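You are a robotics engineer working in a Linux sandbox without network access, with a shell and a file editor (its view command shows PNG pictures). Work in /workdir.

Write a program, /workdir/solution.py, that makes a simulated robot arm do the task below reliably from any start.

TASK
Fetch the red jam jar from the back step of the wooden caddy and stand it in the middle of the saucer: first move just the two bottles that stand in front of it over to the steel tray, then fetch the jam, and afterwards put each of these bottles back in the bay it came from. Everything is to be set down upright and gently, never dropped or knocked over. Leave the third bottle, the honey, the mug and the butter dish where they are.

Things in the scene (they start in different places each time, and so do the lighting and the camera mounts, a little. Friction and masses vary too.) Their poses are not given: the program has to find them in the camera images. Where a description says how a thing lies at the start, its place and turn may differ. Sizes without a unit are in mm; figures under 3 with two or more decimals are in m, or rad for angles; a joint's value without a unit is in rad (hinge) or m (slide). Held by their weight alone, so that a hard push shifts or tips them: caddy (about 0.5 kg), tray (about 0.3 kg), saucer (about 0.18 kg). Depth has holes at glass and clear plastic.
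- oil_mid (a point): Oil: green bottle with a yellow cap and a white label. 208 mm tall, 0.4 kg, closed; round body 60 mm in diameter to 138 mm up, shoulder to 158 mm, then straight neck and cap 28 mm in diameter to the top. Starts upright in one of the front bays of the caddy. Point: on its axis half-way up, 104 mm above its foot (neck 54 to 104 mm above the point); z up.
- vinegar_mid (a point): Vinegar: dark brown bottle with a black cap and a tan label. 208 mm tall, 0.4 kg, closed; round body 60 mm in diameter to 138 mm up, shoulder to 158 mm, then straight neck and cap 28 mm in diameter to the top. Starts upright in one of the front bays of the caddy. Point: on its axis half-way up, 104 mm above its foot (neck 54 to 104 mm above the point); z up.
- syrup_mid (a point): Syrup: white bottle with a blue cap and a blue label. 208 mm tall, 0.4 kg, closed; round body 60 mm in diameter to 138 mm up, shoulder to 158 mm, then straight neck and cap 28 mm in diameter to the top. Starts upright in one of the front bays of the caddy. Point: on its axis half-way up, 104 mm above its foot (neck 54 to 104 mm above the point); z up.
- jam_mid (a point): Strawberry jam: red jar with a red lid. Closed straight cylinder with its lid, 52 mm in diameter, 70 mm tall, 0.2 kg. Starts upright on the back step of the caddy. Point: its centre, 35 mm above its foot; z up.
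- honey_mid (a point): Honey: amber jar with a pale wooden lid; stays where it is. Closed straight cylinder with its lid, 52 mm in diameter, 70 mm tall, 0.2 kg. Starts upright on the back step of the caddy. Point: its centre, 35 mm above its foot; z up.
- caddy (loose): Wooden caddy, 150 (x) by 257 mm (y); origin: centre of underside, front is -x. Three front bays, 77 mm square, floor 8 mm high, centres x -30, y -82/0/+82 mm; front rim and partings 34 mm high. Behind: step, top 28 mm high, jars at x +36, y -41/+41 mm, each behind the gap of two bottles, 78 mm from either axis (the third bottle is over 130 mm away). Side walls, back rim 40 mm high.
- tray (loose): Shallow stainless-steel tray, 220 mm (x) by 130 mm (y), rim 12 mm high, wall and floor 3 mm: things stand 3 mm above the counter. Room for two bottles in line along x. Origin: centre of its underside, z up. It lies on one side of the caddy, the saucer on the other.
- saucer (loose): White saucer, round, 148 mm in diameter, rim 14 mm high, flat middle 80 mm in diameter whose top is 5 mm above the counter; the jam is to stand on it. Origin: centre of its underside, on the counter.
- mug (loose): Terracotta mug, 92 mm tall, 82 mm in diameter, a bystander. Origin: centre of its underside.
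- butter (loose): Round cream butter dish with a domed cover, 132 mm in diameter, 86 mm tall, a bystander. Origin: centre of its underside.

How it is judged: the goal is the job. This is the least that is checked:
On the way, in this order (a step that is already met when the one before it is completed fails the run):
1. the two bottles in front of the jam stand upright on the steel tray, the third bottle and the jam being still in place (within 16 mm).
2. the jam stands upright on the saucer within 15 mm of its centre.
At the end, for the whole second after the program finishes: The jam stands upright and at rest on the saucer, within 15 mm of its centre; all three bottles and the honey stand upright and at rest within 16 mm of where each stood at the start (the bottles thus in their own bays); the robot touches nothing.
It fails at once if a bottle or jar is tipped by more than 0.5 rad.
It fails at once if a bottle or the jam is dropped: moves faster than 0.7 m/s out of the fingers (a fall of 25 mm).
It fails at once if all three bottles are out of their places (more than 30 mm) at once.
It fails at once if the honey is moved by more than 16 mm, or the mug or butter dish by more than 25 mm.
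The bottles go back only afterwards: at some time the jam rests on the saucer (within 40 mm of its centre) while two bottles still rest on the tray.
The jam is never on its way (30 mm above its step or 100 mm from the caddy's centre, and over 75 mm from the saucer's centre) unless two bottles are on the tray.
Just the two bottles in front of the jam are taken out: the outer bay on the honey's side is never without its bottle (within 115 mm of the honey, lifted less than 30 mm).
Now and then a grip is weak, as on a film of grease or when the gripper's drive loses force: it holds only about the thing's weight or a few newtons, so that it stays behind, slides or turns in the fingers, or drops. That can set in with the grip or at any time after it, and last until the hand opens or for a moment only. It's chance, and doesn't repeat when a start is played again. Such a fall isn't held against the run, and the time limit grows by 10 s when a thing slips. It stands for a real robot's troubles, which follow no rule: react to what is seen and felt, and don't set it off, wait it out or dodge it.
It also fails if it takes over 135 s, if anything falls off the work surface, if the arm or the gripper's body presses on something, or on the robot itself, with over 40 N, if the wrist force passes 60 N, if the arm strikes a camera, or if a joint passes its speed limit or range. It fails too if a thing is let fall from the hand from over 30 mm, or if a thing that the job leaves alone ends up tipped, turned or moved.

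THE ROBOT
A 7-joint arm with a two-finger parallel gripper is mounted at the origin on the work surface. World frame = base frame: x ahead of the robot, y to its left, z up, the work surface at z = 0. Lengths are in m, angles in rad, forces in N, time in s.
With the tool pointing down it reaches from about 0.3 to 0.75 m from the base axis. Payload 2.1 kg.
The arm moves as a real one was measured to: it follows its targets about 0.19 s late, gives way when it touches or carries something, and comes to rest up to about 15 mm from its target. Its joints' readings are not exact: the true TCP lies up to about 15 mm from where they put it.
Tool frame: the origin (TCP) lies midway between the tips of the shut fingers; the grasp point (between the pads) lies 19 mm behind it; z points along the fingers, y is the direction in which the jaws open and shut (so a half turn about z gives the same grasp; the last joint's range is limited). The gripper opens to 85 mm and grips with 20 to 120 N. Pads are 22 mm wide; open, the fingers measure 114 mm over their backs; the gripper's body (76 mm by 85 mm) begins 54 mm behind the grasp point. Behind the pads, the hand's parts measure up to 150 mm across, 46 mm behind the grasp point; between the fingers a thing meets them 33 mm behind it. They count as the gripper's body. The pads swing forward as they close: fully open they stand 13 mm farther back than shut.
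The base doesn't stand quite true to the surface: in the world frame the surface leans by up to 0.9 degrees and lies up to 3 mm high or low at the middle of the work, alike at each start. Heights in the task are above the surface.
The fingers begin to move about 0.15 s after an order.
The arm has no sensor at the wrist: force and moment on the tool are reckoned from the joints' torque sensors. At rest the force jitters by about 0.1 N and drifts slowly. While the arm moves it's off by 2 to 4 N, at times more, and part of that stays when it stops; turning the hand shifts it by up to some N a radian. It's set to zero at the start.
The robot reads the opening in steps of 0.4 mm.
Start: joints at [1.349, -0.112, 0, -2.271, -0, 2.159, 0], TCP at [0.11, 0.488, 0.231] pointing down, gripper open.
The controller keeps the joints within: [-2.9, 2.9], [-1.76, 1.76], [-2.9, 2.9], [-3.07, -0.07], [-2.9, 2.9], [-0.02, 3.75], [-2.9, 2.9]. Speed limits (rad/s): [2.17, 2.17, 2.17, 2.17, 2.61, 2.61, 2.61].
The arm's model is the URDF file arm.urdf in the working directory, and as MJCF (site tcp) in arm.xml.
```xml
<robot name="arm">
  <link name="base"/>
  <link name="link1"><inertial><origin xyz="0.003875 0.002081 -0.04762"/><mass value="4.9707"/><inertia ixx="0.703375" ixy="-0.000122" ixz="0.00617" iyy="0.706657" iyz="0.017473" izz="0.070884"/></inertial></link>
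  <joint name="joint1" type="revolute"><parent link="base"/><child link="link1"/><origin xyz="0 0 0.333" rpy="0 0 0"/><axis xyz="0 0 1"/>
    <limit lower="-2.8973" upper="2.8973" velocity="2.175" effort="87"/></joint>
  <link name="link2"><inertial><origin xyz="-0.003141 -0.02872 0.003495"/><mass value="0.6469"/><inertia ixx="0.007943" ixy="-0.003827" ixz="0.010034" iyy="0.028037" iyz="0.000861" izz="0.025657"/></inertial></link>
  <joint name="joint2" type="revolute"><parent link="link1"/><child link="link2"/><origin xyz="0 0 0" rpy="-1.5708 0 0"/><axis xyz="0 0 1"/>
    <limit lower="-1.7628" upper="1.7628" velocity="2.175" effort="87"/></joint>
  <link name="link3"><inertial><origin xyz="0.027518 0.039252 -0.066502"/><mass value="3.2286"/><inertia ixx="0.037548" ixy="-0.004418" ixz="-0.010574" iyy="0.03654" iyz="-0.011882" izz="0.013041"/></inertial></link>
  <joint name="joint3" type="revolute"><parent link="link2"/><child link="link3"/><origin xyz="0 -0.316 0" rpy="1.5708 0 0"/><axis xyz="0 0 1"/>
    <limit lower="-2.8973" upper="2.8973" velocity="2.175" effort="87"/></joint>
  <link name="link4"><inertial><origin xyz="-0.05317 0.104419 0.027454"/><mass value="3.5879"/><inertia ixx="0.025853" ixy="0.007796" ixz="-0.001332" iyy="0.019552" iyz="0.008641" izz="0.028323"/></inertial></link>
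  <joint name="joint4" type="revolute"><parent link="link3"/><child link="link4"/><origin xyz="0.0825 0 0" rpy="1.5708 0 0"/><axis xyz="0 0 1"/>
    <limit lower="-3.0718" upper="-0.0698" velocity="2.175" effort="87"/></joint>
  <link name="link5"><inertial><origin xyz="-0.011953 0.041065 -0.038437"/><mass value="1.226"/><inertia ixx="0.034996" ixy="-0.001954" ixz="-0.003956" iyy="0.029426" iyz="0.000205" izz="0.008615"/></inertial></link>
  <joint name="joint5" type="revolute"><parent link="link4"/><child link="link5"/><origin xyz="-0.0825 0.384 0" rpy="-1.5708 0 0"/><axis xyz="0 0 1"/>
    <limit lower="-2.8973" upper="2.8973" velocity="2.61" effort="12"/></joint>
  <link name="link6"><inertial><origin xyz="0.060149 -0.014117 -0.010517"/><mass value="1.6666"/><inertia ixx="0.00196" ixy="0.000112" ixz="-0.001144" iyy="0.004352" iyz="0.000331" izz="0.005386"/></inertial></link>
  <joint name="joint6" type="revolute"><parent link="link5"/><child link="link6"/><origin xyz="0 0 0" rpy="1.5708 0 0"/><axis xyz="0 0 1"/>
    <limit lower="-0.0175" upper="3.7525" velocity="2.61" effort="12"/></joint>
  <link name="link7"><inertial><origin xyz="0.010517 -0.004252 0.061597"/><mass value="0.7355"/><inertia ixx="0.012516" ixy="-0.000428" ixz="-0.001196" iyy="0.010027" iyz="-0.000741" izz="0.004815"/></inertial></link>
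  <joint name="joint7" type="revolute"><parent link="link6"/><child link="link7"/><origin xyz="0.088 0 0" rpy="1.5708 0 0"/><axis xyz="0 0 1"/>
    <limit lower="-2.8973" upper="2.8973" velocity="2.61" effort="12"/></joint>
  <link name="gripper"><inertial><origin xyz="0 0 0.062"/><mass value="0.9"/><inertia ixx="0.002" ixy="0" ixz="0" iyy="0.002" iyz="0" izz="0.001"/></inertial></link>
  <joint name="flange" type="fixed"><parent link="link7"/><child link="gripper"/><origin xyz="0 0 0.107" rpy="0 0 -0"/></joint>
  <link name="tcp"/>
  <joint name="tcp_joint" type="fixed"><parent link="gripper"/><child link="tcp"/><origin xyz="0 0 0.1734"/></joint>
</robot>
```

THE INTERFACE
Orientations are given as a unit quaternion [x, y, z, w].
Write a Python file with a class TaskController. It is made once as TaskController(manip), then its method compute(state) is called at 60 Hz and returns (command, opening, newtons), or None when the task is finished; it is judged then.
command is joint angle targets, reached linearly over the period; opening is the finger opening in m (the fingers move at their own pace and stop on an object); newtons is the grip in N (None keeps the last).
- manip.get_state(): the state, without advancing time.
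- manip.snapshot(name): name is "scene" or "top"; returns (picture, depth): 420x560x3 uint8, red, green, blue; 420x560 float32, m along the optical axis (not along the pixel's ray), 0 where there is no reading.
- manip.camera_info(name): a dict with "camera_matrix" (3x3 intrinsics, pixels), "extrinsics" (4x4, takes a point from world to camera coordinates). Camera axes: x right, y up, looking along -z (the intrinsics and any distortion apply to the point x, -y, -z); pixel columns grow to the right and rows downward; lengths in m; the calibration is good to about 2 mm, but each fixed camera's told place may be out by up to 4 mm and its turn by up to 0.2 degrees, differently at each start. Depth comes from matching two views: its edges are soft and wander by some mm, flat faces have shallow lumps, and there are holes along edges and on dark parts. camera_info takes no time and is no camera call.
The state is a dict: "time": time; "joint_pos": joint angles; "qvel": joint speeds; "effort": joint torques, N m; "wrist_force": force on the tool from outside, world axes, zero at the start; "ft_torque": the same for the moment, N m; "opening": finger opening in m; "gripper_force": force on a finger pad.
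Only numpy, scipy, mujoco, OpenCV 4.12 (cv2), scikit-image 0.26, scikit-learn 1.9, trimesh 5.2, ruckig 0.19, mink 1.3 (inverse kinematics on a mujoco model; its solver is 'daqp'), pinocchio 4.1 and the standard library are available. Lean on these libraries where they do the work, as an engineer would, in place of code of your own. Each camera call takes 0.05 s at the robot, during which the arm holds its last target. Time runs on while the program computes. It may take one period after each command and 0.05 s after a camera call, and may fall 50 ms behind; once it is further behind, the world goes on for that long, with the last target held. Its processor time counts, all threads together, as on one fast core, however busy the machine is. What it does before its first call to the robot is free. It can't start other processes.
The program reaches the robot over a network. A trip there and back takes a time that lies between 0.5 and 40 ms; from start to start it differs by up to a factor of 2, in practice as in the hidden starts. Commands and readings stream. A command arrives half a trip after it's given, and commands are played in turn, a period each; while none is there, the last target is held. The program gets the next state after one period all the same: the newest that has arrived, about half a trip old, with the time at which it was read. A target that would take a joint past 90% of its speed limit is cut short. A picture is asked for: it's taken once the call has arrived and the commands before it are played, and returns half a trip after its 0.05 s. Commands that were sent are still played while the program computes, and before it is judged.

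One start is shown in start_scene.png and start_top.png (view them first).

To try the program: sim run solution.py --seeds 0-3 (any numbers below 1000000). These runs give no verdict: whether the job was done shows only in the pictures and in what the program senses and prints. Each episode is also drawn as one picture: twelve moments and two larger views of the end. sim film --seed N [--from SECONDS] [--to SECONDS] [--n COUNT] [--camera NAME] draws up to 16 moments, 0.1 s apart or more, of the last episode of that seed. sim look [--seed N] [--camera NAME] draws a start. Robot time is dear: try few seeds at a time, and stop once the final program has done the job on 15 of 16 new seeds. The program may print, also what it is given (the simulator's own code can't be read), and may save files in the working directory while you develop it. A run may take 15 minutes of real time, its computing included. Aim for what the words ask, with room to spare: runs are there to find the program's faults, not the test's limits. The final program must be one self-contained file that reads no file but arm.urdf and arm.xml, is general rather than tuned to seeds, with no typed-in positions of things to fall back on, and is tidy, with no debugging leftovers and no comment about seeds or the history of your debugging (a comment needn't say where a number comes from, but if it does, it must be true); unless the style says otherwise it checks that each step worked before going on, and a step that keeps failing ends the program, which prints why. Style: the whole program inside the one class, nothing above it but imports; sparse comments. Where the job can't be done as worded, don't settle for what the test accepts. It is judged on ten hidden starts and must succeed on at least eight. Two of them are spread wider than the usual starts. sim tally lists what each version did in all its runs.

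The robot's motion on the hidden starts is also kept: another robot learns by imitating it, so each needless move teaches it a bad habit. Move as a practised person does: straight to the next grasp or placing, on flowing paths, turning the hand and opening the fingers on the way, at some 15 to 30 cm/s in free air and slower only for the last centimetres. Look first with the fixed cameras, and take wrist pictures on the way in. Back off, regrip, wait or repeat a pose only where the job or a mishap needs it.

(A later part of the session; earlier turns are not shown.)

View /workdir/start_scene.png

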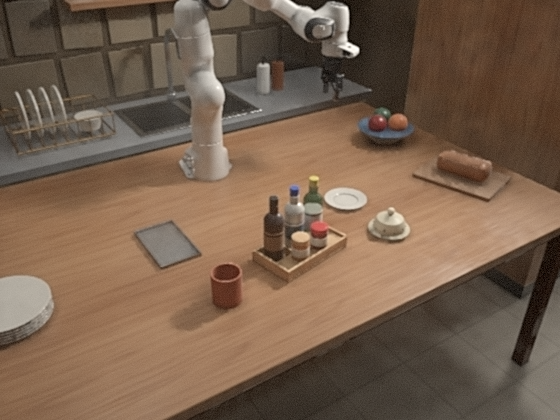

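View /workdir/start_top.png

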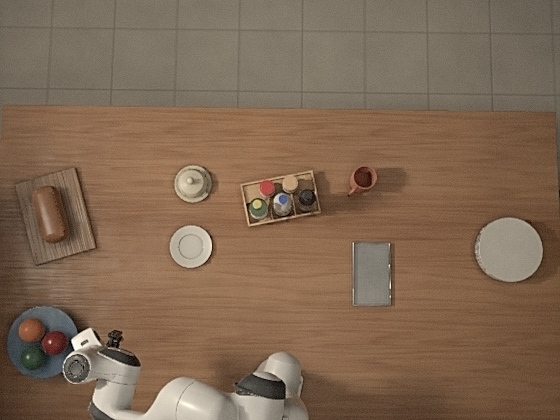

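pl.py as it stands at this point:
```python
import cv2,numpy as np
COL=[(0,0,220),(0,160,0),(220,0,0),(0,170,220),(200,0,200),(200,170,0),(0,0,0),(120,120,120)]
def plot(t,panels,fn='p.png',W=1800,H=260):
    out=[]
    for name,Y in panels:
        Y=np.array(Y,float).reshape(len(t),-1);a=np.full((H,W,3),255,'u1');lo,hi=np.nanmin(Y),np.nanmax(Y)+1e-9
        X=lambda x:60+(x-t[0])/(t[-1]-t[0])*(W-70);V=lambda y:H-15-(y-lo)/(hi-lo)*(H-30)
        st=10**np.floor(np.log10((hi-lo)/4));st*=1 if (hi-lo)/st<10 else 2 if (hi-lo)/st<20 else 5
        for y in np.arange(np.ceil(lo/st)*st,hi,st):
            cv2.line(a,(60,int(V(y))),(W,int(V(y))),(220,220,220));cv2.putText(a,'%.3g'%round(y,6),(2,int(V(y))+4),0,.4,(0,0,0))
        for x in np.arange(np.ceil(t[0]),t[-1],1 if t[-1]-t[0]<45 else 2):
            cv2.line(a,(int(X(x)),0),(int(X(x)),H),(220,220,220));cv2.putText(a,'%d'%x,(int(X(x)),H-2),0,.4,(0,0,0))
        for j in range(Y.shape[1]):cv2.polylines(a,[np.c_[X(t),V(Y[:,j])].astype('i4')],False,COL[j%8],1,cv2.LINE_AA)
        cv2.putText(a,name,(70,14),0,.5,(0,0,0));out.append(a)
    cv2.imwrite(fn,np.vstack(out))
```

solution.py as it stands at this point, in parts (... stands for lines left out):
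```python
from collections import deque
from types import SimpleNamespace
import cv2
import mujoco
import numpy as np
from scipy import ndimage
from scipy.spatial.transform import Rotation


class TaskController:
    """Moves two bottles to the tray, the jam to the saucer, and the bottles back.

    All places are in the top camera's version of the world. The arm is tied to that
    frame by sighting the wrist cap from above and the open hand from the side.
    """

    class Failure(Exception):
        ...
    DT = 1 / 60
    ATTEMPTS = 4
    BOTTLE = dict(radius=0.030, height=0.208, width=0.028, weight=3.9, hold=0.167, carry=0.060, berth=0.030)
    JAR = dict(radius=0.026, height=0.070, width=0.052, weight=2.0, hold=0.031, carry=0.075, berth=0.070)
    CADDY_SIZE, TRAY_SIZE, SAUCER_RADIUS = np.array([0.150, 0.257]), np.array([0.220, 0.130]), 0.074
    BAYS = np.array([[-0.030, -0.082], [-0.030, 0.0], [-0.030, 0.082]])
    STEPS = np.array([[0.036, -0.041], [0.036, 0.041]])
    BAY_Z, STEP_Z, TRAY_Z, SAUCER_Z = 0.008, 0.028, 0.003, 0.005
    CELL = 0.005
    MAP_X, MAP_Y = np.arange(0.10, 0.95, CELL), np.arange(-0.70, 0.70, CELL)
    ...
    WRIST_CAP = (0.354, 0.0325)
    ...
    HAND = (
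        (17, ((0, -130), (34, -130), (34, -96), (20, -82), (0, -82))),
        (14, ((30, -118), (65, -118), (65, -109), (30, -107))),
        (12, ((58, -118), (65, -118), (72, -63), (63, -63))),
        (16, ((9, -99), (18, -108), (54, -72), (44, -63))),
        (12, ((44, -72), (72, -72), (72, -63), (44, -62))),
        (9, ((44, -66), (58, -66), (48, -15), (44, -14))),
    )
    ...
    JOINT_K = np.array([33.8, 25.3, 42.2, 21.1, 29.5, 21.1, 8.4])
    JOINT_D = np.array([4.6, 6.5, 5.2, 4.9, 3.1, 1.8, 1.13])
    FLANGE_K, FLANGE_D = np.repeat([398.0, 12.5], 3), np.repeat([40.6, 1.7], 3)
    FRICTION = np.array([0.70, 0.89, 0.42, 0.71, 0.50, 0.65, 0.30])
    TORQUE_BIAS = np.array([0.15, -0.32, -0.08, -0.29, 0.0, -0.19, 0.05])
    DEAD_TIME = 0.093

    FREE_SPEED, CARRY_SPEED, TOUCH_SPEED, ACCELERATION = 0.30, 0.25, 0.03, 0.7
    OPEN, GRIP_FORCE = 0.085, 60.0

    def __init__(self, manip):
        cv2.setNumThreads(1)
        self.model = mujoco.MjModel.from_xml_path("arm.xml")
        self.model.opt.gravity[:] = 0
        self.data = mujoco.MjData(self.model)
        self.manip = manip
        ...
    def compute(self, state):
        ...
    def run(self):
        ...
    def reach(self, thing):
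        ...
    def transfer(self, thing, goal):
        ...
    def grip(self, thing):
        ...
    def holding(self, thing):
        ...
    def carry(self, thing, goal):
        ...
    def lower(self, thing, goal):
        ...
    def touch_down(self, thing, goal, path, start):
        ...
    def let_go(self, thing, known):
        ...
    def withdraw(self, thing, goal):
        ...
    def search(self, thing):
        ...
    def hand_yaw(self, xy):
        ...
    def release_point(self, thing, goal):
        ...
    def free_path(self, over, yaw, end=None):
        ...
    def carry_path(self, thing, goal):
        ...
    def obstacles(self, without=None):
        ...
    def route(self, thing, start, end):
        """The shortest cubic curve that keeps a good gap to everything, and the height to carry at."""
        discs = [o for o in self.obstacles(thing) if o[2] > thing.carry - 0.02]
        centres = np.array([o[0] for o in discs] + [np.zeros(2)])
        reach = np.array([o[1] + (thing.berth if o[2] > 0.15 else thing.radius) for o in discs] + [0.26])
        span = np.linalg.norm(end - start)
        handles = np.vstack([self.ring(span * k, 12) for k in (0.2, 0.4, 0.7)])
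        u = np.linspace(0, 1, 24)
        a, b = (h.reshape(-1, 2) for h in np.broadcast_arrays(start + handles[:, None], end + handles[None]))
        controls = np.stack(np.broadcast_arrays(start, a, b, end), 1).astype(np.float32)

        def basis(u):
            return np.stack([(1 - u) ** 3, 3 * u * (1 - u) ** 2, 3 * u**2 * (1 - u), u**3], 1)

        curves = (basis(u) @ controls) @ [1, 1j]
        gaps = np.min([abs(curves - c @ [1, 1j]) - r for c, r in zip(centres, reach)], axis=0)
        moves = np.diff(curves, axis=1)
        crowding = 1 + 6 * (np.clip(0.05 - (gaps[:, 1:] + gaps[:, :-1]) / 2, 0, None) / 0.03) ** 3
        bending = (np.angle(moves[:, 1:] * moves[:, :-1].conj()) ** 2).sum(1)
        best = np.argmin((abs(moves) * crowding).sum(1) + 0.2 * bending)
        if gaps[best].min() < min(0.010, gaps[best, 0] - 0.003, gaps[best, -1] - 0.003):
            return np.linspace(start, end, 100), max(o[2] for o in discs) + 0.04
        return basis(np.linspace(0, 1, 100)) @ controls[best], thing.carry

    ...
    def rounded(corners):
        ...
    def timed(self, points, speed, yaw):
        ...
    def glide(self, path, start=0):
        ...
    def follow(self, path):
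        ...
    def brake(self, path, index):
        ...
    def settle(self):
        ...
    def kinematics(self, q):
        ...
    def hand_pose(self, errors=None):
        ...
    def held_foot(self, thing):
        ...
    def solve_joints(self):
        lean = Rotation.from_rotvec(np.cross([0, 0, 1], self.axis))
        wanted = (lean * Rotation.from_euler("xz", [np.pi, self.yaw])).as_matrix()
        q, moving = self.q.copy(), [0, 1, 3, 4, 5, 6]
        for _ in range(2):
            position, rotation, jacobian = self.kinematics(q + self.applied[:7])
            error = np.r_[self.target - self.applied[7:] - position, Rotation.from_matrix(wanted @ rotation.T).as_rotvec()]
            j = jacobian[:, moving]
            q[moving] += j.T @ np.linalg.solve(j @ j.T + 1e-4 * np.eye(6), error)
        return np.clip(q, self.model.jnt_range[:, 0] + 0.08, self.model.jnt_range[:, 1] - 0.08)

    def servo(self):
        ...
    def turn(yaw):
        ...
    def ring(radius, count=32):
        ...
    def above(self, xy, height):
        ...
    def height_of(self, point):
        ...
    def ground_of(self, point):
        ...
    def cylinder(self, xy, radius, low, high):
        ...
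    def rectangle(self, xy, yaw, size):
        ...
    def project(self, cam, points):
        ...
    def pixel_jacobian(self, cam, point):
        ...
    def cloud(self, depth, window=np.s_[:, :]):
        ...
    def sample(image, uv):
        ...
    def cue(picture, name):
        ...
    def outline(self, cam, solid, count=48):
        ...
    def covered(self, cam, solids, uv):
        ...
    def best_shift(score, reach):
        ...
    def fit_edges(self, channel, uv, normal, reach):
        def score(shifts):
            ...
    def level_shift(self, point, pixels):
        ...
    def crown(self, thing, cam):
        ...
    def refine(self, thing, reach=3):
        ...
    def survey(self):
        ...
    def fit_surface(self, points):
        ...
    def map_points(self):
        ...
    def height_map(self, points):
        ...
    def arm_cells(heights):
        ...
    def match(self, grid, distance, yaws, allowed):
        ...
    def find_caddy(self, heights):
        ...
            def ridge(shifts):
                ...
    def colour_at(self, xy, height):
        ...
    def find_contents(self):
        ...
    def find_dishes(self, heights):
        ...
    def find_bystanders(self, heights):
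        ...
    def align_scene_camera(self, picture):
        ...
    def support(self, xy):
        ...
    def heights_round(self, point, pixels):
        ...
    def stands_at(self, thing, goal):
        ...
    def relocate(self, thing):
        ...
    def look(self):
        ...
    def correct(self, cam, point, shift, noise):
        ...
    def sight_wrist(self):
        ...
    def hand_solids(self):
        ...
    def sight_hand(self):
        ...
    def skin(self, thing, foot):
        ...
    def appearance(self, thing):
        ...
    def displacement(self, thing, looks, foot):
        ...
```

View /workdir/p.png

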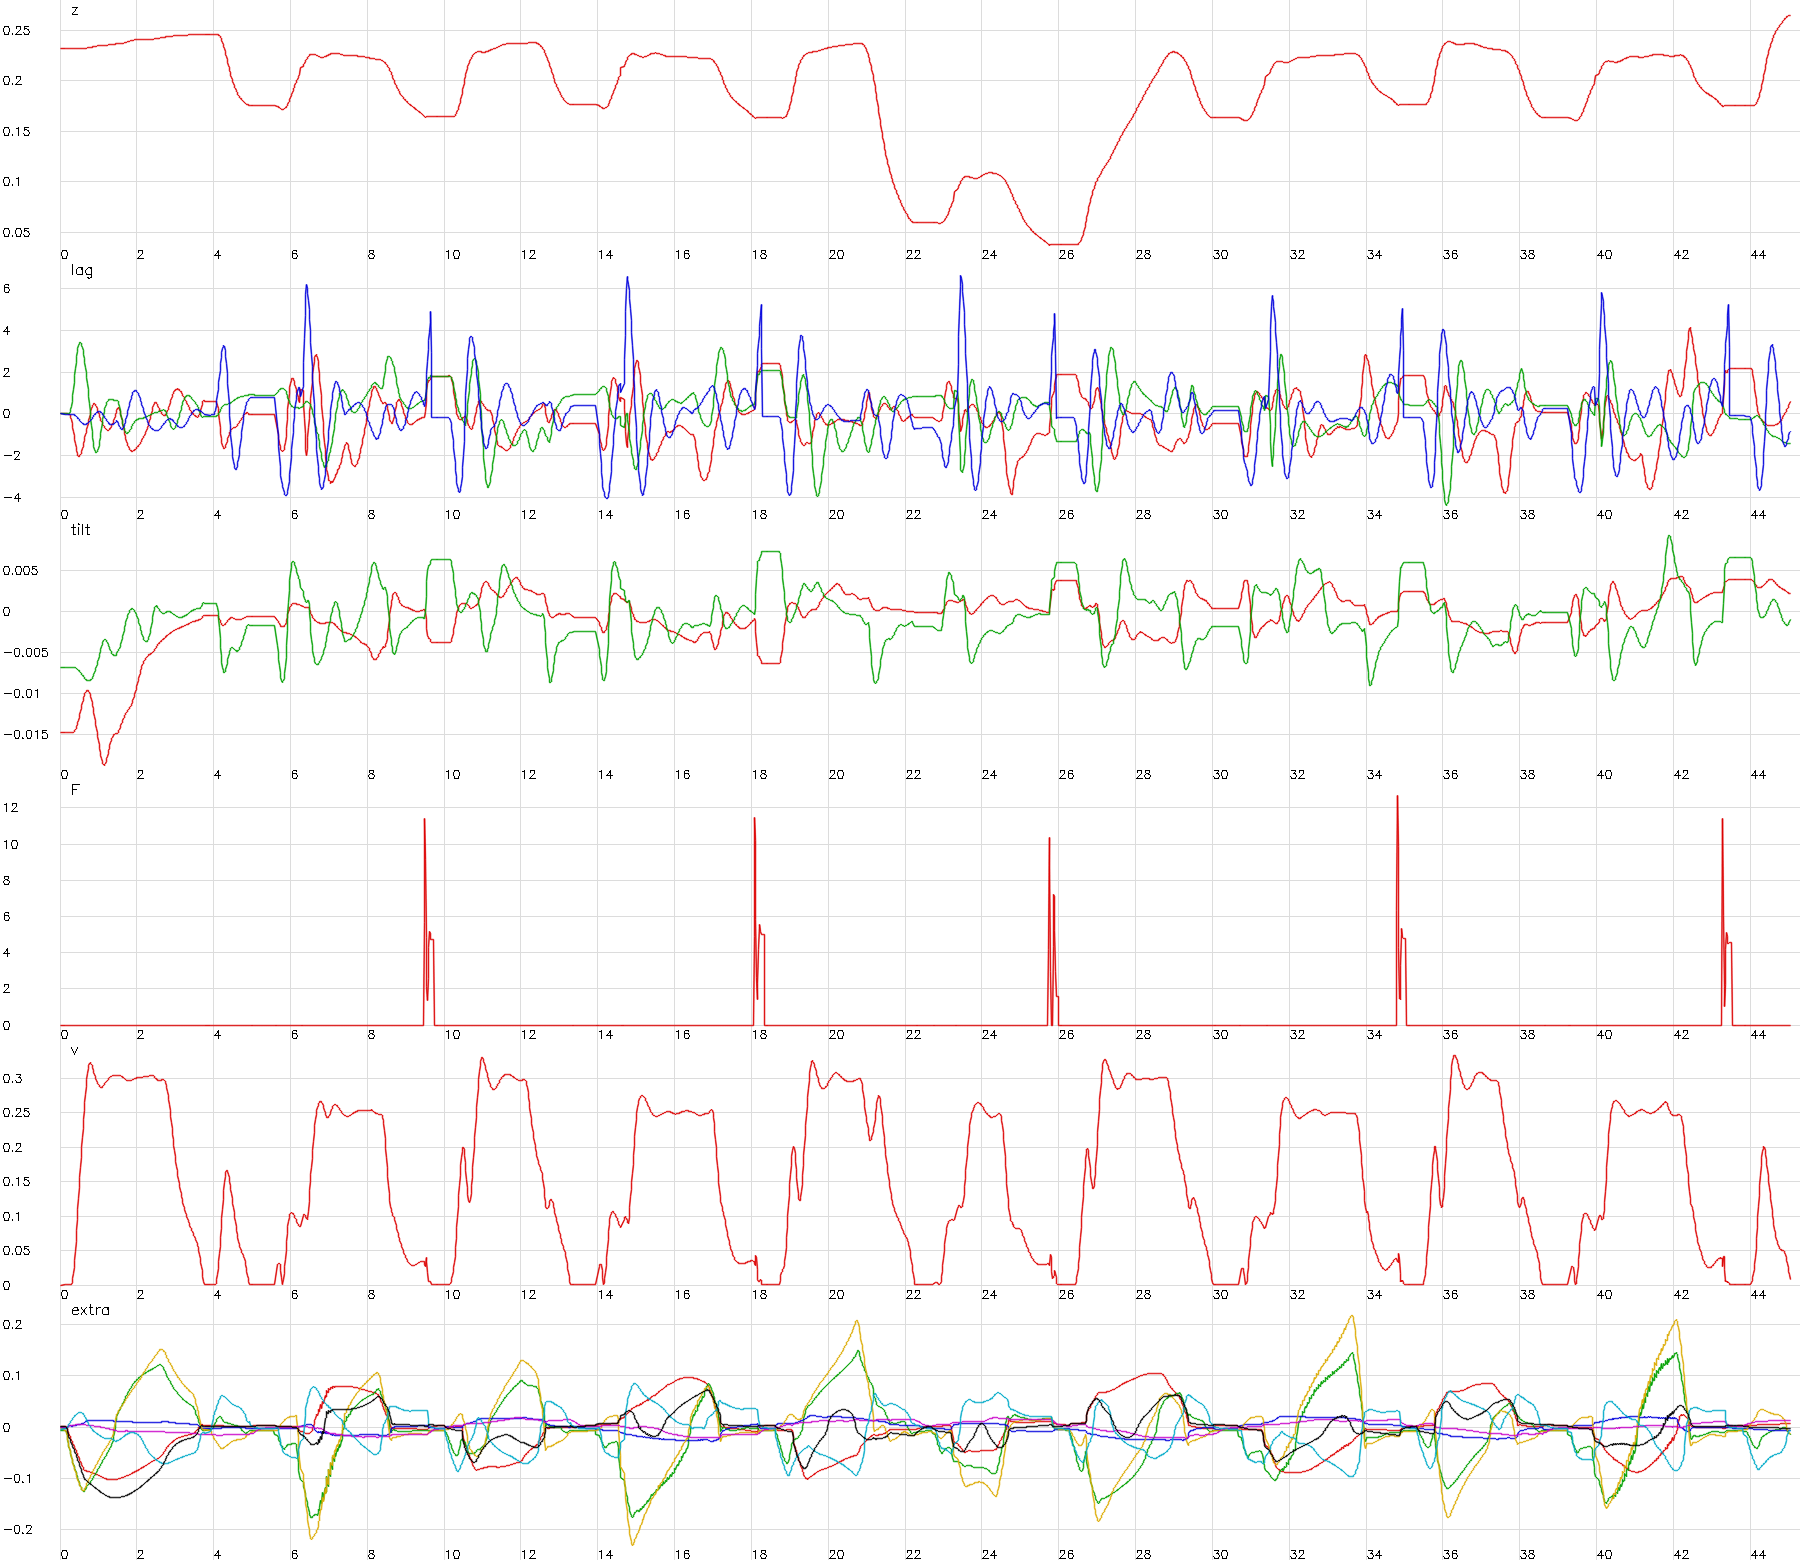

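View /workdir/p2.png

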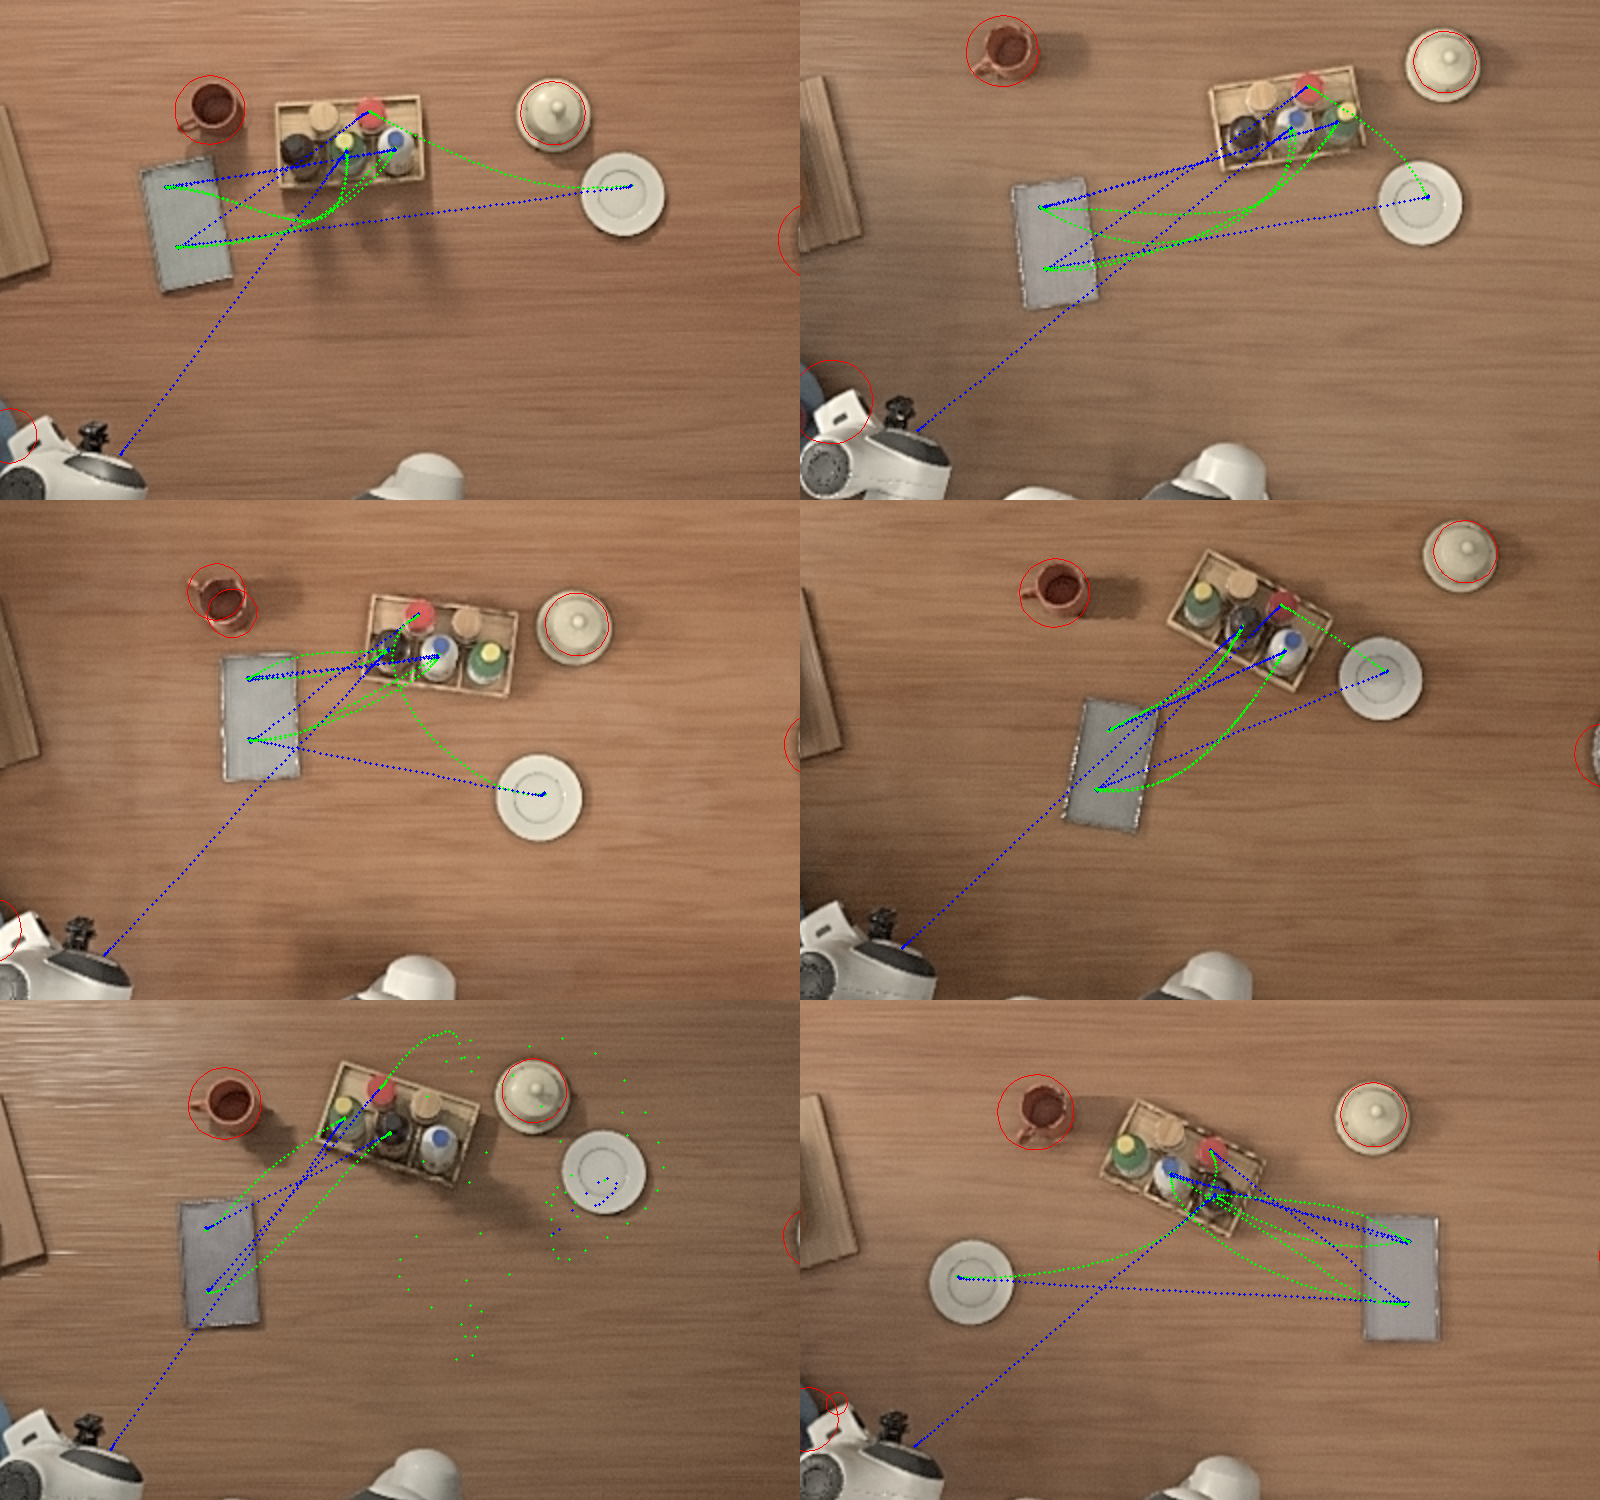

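```bash
cd /workdir; python3 - <<'E'
s=open('solution.py').read()
s=s.replace("""        moves = np.diff(curves, axis=1)
""","""        gaps = np.minimum(gaps, max(self.REACH, np.linalg.norm([start, end], axis=1).max()) + 0.05 - abs(curves) * 1.0)
        gaps[abs(curves) > max(self.REACH, np.linalg.norm([start, end], axis=1).max()) + 0.01] = -0.1
        moves = np.diff(curves, axis=1)
""").replace("        gaps = np.minimum(gaps, max(self.REACH, np.linalg.norm([start, end], axis=1).max()) + 0.05 - abs(curves) * 1.0)\n","")
s=s.replace("    OPEN, GRIP_FORCE = 0.085, 60.0\n","    REACH, OPEN, GRIP_FORCE = 0.72, 0.085, 60.0\n")
s=s.replace("        return np.clip(q, self.model","        q = self.q + (q - self.q) / max(1, abs(q - self.q).max() / (1.6 * self.DT))\n        return np.clip(q, self.model")
open('solution.py','w').write(s)
E
cat > mkdev.py <<'E'
import sys
s=open('solution.py').read().replace('class TaskController:','class Base:')
s+='''

import pickle,os,time
np.set_printoptions(precision=1,suppress=True,linewidth=170)
class Tap:
    def __init__(s,m):s.m=m;s.shots=[];s.get_state=m.get_state;s.camera_info=m.camera_info
    def snapshot(s,n):
        r=s.m.snapshot(n);s.shots.append((n,s.m.get_state(),r));return r
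class TaskController(Base):
    def __init__(s,m):s.log=[];Base.__init__(s,Tap(m));s.tag='%d_%d'%(time.time()%100000,os.getpid());print('tag',s.tag)
    def P(s,*a):print('%.1f'%s.state['time'],*a)
    def compute(s,st):
        try:r=Base.compute(s,st)
        except Exception:
            import traceback;print(traceback.format_exc());r=None
        if r is None:
            pickle.dump(dict(log=s.log,shots=s.manip.shots,cams=s.cams),open('/workdir/runs/%s.pkl'%s.tag,'wb'));return None
        p,R=s.hand_pose();s.log.append((st,p,s.lag*1e3,R,r[0],s.load));return r
    def survey(s):
        r=Base.survey(s);s.P('caddy',s.caddy*1e3,'%.2f'%s.caddy_yaw,'tray',s.tray*1e3,'saucer',s.saucer*1e3,[x[0].name for x in r[:2]],s.scene_shift);return r
    def correct(s,c,p,sh,n):
        a=s.hand_pose()[0];Base.correct(s,c,p,sh,n);d=1e3*(s.hand_pose()[0]-a)
        if abs(d).max()>1.5 or abs(sh).max()>1 or c=='scene':s.P('corr',c,sh,d)
    def grip(s,t):
        r=yield from Base.grip(s,t);s.P('grip',t.name,r,'op %.1f F %.0f hang %.0f'%(s.state['opening']*1e3,s.state['gripper_force'],t.hang*1e3),t.offset*1e3);return r
    def displacement(s,*a):
        r=Base.displacement(s,*a);s.P('   disp',r*1e3);return r
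    def touch_down(s,t,g,*a):
        r=yield from Base.touch_down(s,t,g,*a);s.P('   ',r,t.name,(t.xy-g.xy)*1e3,'dz %.1f'%(1e3*(s.height_of(s.held_foot(t))-g.foot)));return r
    def stands_at(s,t,g):
        a=t.xy;r=Base.stands_at(s,t,g);s.P('   seen',t.name,r,(t.xy-g.xy)*1e3 if t.xy is not a else 'kept');return r
'''
if len(sys.argv)>1:s+=open(sys.argv[1]).read()
open('dev.py','w').write(s)
E
cat > show.py <<'E'
import pickle,sys,glob,numpy as np
from pl import plot
d=pickle.load(open(glob.glob('runs/*%s.pkl'%sys.argv[1])[0],'rb'));L=d['log']
if len(sys.argv)>2:L=[l for l in L if float(sys.argv[2])<l[0]['time']<float(sys.argv[3])]
t=np.array([l[0]['time'] for l in L]);p=np.array([l[1] for l in L]);g=lambda k:[l[0][k] for l in L]
plot(t,[('z',p[:,2]),('lag',[l[2] for l in L]),('tilt',[l[3][:2,2] for l in L]),('F',g('wrist_force')),('v',np.linalg.norm(np.gradient(p,t,axis=0),axis=1)),('op,gf',np.c_[np.array(g('opening'))*1e3,g('gripper_force')])])
E
mkdir -p runs; export OMP_NUM_THREADS=1 OPENBLAS_NUM_THREADS=1; python3 -m cProfile -s cumtime off.py 4 | grep -E "^(down|slow|Stop)|survey|find_|match|height_map|cloud|align|fit_surf|route" ; python3 mkdev.py; sim run dev.py --seeds 0-1
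```

```text
down oil [1.5 0.5] t 8.5
down syrup [1.7 1.1] t 16.1
down jam [ 1.4 -0.5] t 24.0
down syrup [2.2 0.8] t 32.8
down oil [0.7 1.2] t 40.3
slow [2.063, 0.026, 0.017, 0.017, 0.018, 0.018] T 42.049999999978
down syrup [1.2 1.5] t 9.6
down oil [1.5 1.5] t 18.2
down jam [ 1.2 -0.7] t 25.8
down oil [1.9 0.9] t 34.9
down syrup [ 2.2 -0. ] t 43.4
slow [1.535, 0.028, 0.016, 0.021, 0.019, 0.019, 0.018] T 45.116666666641876
down vinegar [2.  0.5] t 8.1
down syrup [2.2 1. ] t 15.1
down jam [ 2.9 -0.6] t 22.6
down syrup [1.9 0.6] t 30.2
down vinegar [2.1 0.9] t 36.8
slow [1.302, 0.023, 0.016, 0.016, 0.018, 0.049, 0.02, 0.024, 0.016] T 38.51666666664788
down vinegar [2.1 0.2] t 8.6
down syrup [2.4 0.8] t 15.9
down jam [ 1.7 -0.5] t 22.9
down syrup [2.2 0.4] t 30.9
down vinegar [1.6 0.7] t 37.7
slow [0.735, 0.03, 0.016, 0.016, 0.018, 0.019, 0.032, 0.017, 0.017] T 39.466666666647015
down oil [1.1 1.5] t 8.3
down vinegar [1.4 1.7] t 15.6
down jam [ 1.2 -0.9] t 24.2
down vinegar [2.4 0.4] t 33.0
down oil [1.6 0.8] t 39.9
slow [0.959, 0.036, 0.02, 0.016, 0.018, 0.019, 0.017] T 41.683333333311666
down vinegar [ 2.8 -1.1] t 8.4
down syrup [ 2.1 -0.8] t 16.3
down jam [2.  0.5] t 24.3
down syrup [1.9 0.1] t 33.2
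down vinegar [ 2.2 -0.2] t 40.5
slow [0.881, 0.027, 0.021, 0.017, 0.02, 0.018, 0.018, 0.016] T 42.29999999997777
        6    0.001    0.000    7.470    1.245 solution.py:552(survey)
        6    2.925    0.487    3.904    0.651 solution.py:477(cloud)
       18    0.071    0.004    2.883    0.160 solution.py:599(match)
        6    0.003    0.001    1.605    0.268 solution.py:612(find_caddy)
        6    0.005    0.001    1.550    0.258 solution.py:656(find_dishes)
    507/7    0.003    0.000    0.664    0.095 <frozen importlib._bootstrap>:1349(_find_and_load)
    506/7    0.002    0.000    0.664    0.095 <frozen importlib._bootstrap>:1304(_find_and_load_unlocked)
    28850    0.046    0.000    0.178    0.000 __init__.py:164(match)
       30    0.063    0.002    0.144    0.005 solution.py:290(route)
        6    0.036    0.006    0.096    0.016 solution.py:587(height_map)
        6    0.001    0.000    0.091    0.015 solution.py:684(align_scene_camera)
    29309    0.064    0.000    0.064    0.000 {method 'match' of 're.Pattern' objects}
        6    0.002    0.000    0.059    0.010 solution.py:636(find_contents)
        6    0.028    0.005    0.047    0.008 solution.py:575(fit_surface)
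      504    0.003    0.000    0.039    0.000 <frozen importlib._bootstrap>:1240(_find_spec)
      499    0.001    0.000    0.033    0.000 <frozen importlib._bootstrap_external>:1548(find_spec)
        6    0.010    0.002    0.031    0.005 solution.py:674(find_bystanders)
      902    0.007    0.000    0.028    0.000 <frozen importlib._bootstrap_external>:1621(find_spec)
      274    0.001    0.000    0.004    0.000 overrides.py:85(verify_matching_signatures)
      500    0.000    0.000    0.001    0.000 <frozen importlib._bootstrap>:1128(find_spec)
     3227    0.001    0.000    0.001    0.000 _parser.py:255(match)
      504    0.000    0.000    0.001    0.000 <frozen importlib._bootstrap>:982(find_spec)
      500    0.000    0.000    0.000    0.000 {built-in method _imp.find_frozen}
        1    0.000    0.000    0.000    0.000 fnmatch.py:48(filter)
        1    0.000    0.000    0.000    0.000 fnmatch.py:38(_compile_pattern)
       25    0.000    0.000    0.000    0.000 enum.py:989(_find_data_type_)
        1    0.000    0.000    0.000    0.000 <frozen importlib._bootstrap_external>:1572(find_distributions)
        1    0.000    0.000    0.000    0.000 __init__.py:871(find_distributions)
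       12    0.000    0.000    0.000    0.000 enum.py:1016(_find_new_)
        1    0.000    0.000    0.000    0.000 fnmatch.py:74(translate)
        1    0.000    0.000    0.000    0.000 fnmatch.py:1(<module>)
        1    0.000    0.000    0.000    0.000 fnmatch.py:85(_translate)
       12    0.000    0.000    0.000    0.000 enum.py:967(_find_data_repr_)
       18    0.000    0.000    0.000    0.000 <frozen importlib._bootstrap_external>:1367(_find_parent_path_names)
        1    0.000    0.000    0.000    0.000 fnmatch.py:157(_join_translated_parts)
seed 0: ran (41.03 s, 1.15 s of it while the program computed)
  peaks (forces smoothed over 0.04 s; joint_speed as a share of its limit): {'wrist_N': 10.92, 'joint_speed': 0.47}
  printed:
    tag 23625_9163
    0.0 corr top [-0.1 -3.4] [ 7.4  0.6 -1. ]
    0.0 caddy [629.  -61.3] -0.14 tray [510. 255.] saucer [ 365.3 -231. ] ['vinegar', 'syrup'] [-1.1 -0.8]
    4.3 corr top [-0.4  0.6] [-0.8  1.  -3.1]
    4.3 corr scene [ 0.2 -1.6] [0.7 0.2 4.1]
    6.2 grip vinegar True op 26.6 F 60 hang 167 [-0.2 -1.2  0. ]
    6.9    disp [0. 0.]
    9.1     down vinegar [ 0.6 -0.1] dz 0.1
    12.0    seen vinegar True kept
    12.8 grip syrup True op 26.9 F 60 hang 168 [-0.1 -0.9  0. ]
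    13.5    disp [0. 0.]
    16.1     down syrup [ 1.  -0.4] dz -0.8
    19.2    seen syrup True [-3.8 -4.8]
    19.8 grip jam True op 50.6 F 63 hang 34 [-0.2 -1.2  0. ]
    20.5    disp [0. 0.]
    23.7     down jam [1.4 0.1] dz -1.5
    27.2    seen jam True [-4.6  2.6]
    28.0 grip syrup True op 26.9 F 60 hang 168 [ 0.  -0.1  0. ]
    28.8    disp [0. 0.]
    31.2     down syrup [1.1 0.9] dz 0.7
    34.2    seen syrup True [-3.1  3.5]
    34.9 grip vinegar True op 26.6 F 59 hang 168 [-0.2  0.9 -0. ]
    35.7    disp [0. 0.]
    37.9     down vinegar [0.2 1.2] dz 0.0
    39.5    disp [0. 0.]
    Done: the jam is on the saucer and the bottles are back in their bays.
seed 1: ran (44.73 s, 1.33 s of it while the program computed)
  peaks (forces smoothed over 0.04 s; joint_speed as a share of its limit): {'wrist_N': 7.58, 'joint_speed': 0.44}
  printed:
    tag 23625_9164
    0.0 corr top [-2.1  0.1] [0.2 4.3 2.4]
    0.0 caddy [638.1 110.4] 0.04 tray [500. 405.] saucer [ 538.2 -371.7] ['oil', 'syrup'] [-1.4  1.6]
    4.2 corr top [-0.7  1.6] [-2.3  2.1 -8.1]
    4.2 corr scene [-0.2  0.2] [-0.4 -0.2 -0.6]
    6.1 grip oil True op 26.9 F 60 hang 167 [ 0.  -1.2  0. ]
    6.8    disp [ 0. -2.]
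    9.6     down oil [ 0.8 -0.6] dz 0.2
    12.8    seen oil True [-1.2 -2.5]
    13.6 grip syrup True op 26.9 F 60 hang 168 [ 0.  -0.8  0. ]
    14.3    disp [ 0. -2.]
    17.2     down syrup [ 1.1 -0.2] dz -0.7
    20.7    seen syrup True [-2.5 -5.3]
    21.3 grip jam True op 50.9 F 63 hang 32 [ 0.  -0.9  0. ]
    22.0    disp [2. 0.]
    25.2     down jam [0.8 0.5] dz 1.3
    29.7    seen jam True [-6.1  3.9]
    30.4 grip syrup True op 26.9 F 60 hang 168 [-0.3  0.7 -0. ]
    31.2    disp [ 0. -2.]
    34.1     down syrup [0.5 1.2] dz 0.7
    37.3    seen syrup True [-2.7  3.9]
    38.0 grip oil True op 26.6 F 61 hang 168 [-0.4  1.1 -0. ]
    38.8    disp [ 0. -2.]
    41.6     down oil [-1.1  0.4] dz 0.1
    43.2    disp [0. 0.]
    Done: the jam is on the saucer and the bottles are back in their bays.
seed 0 drawn, picture: /workdir/pics/film_11_0.png
seed 1 drawn, picture: /workdir/pics/film_11_1.png
2 run
```

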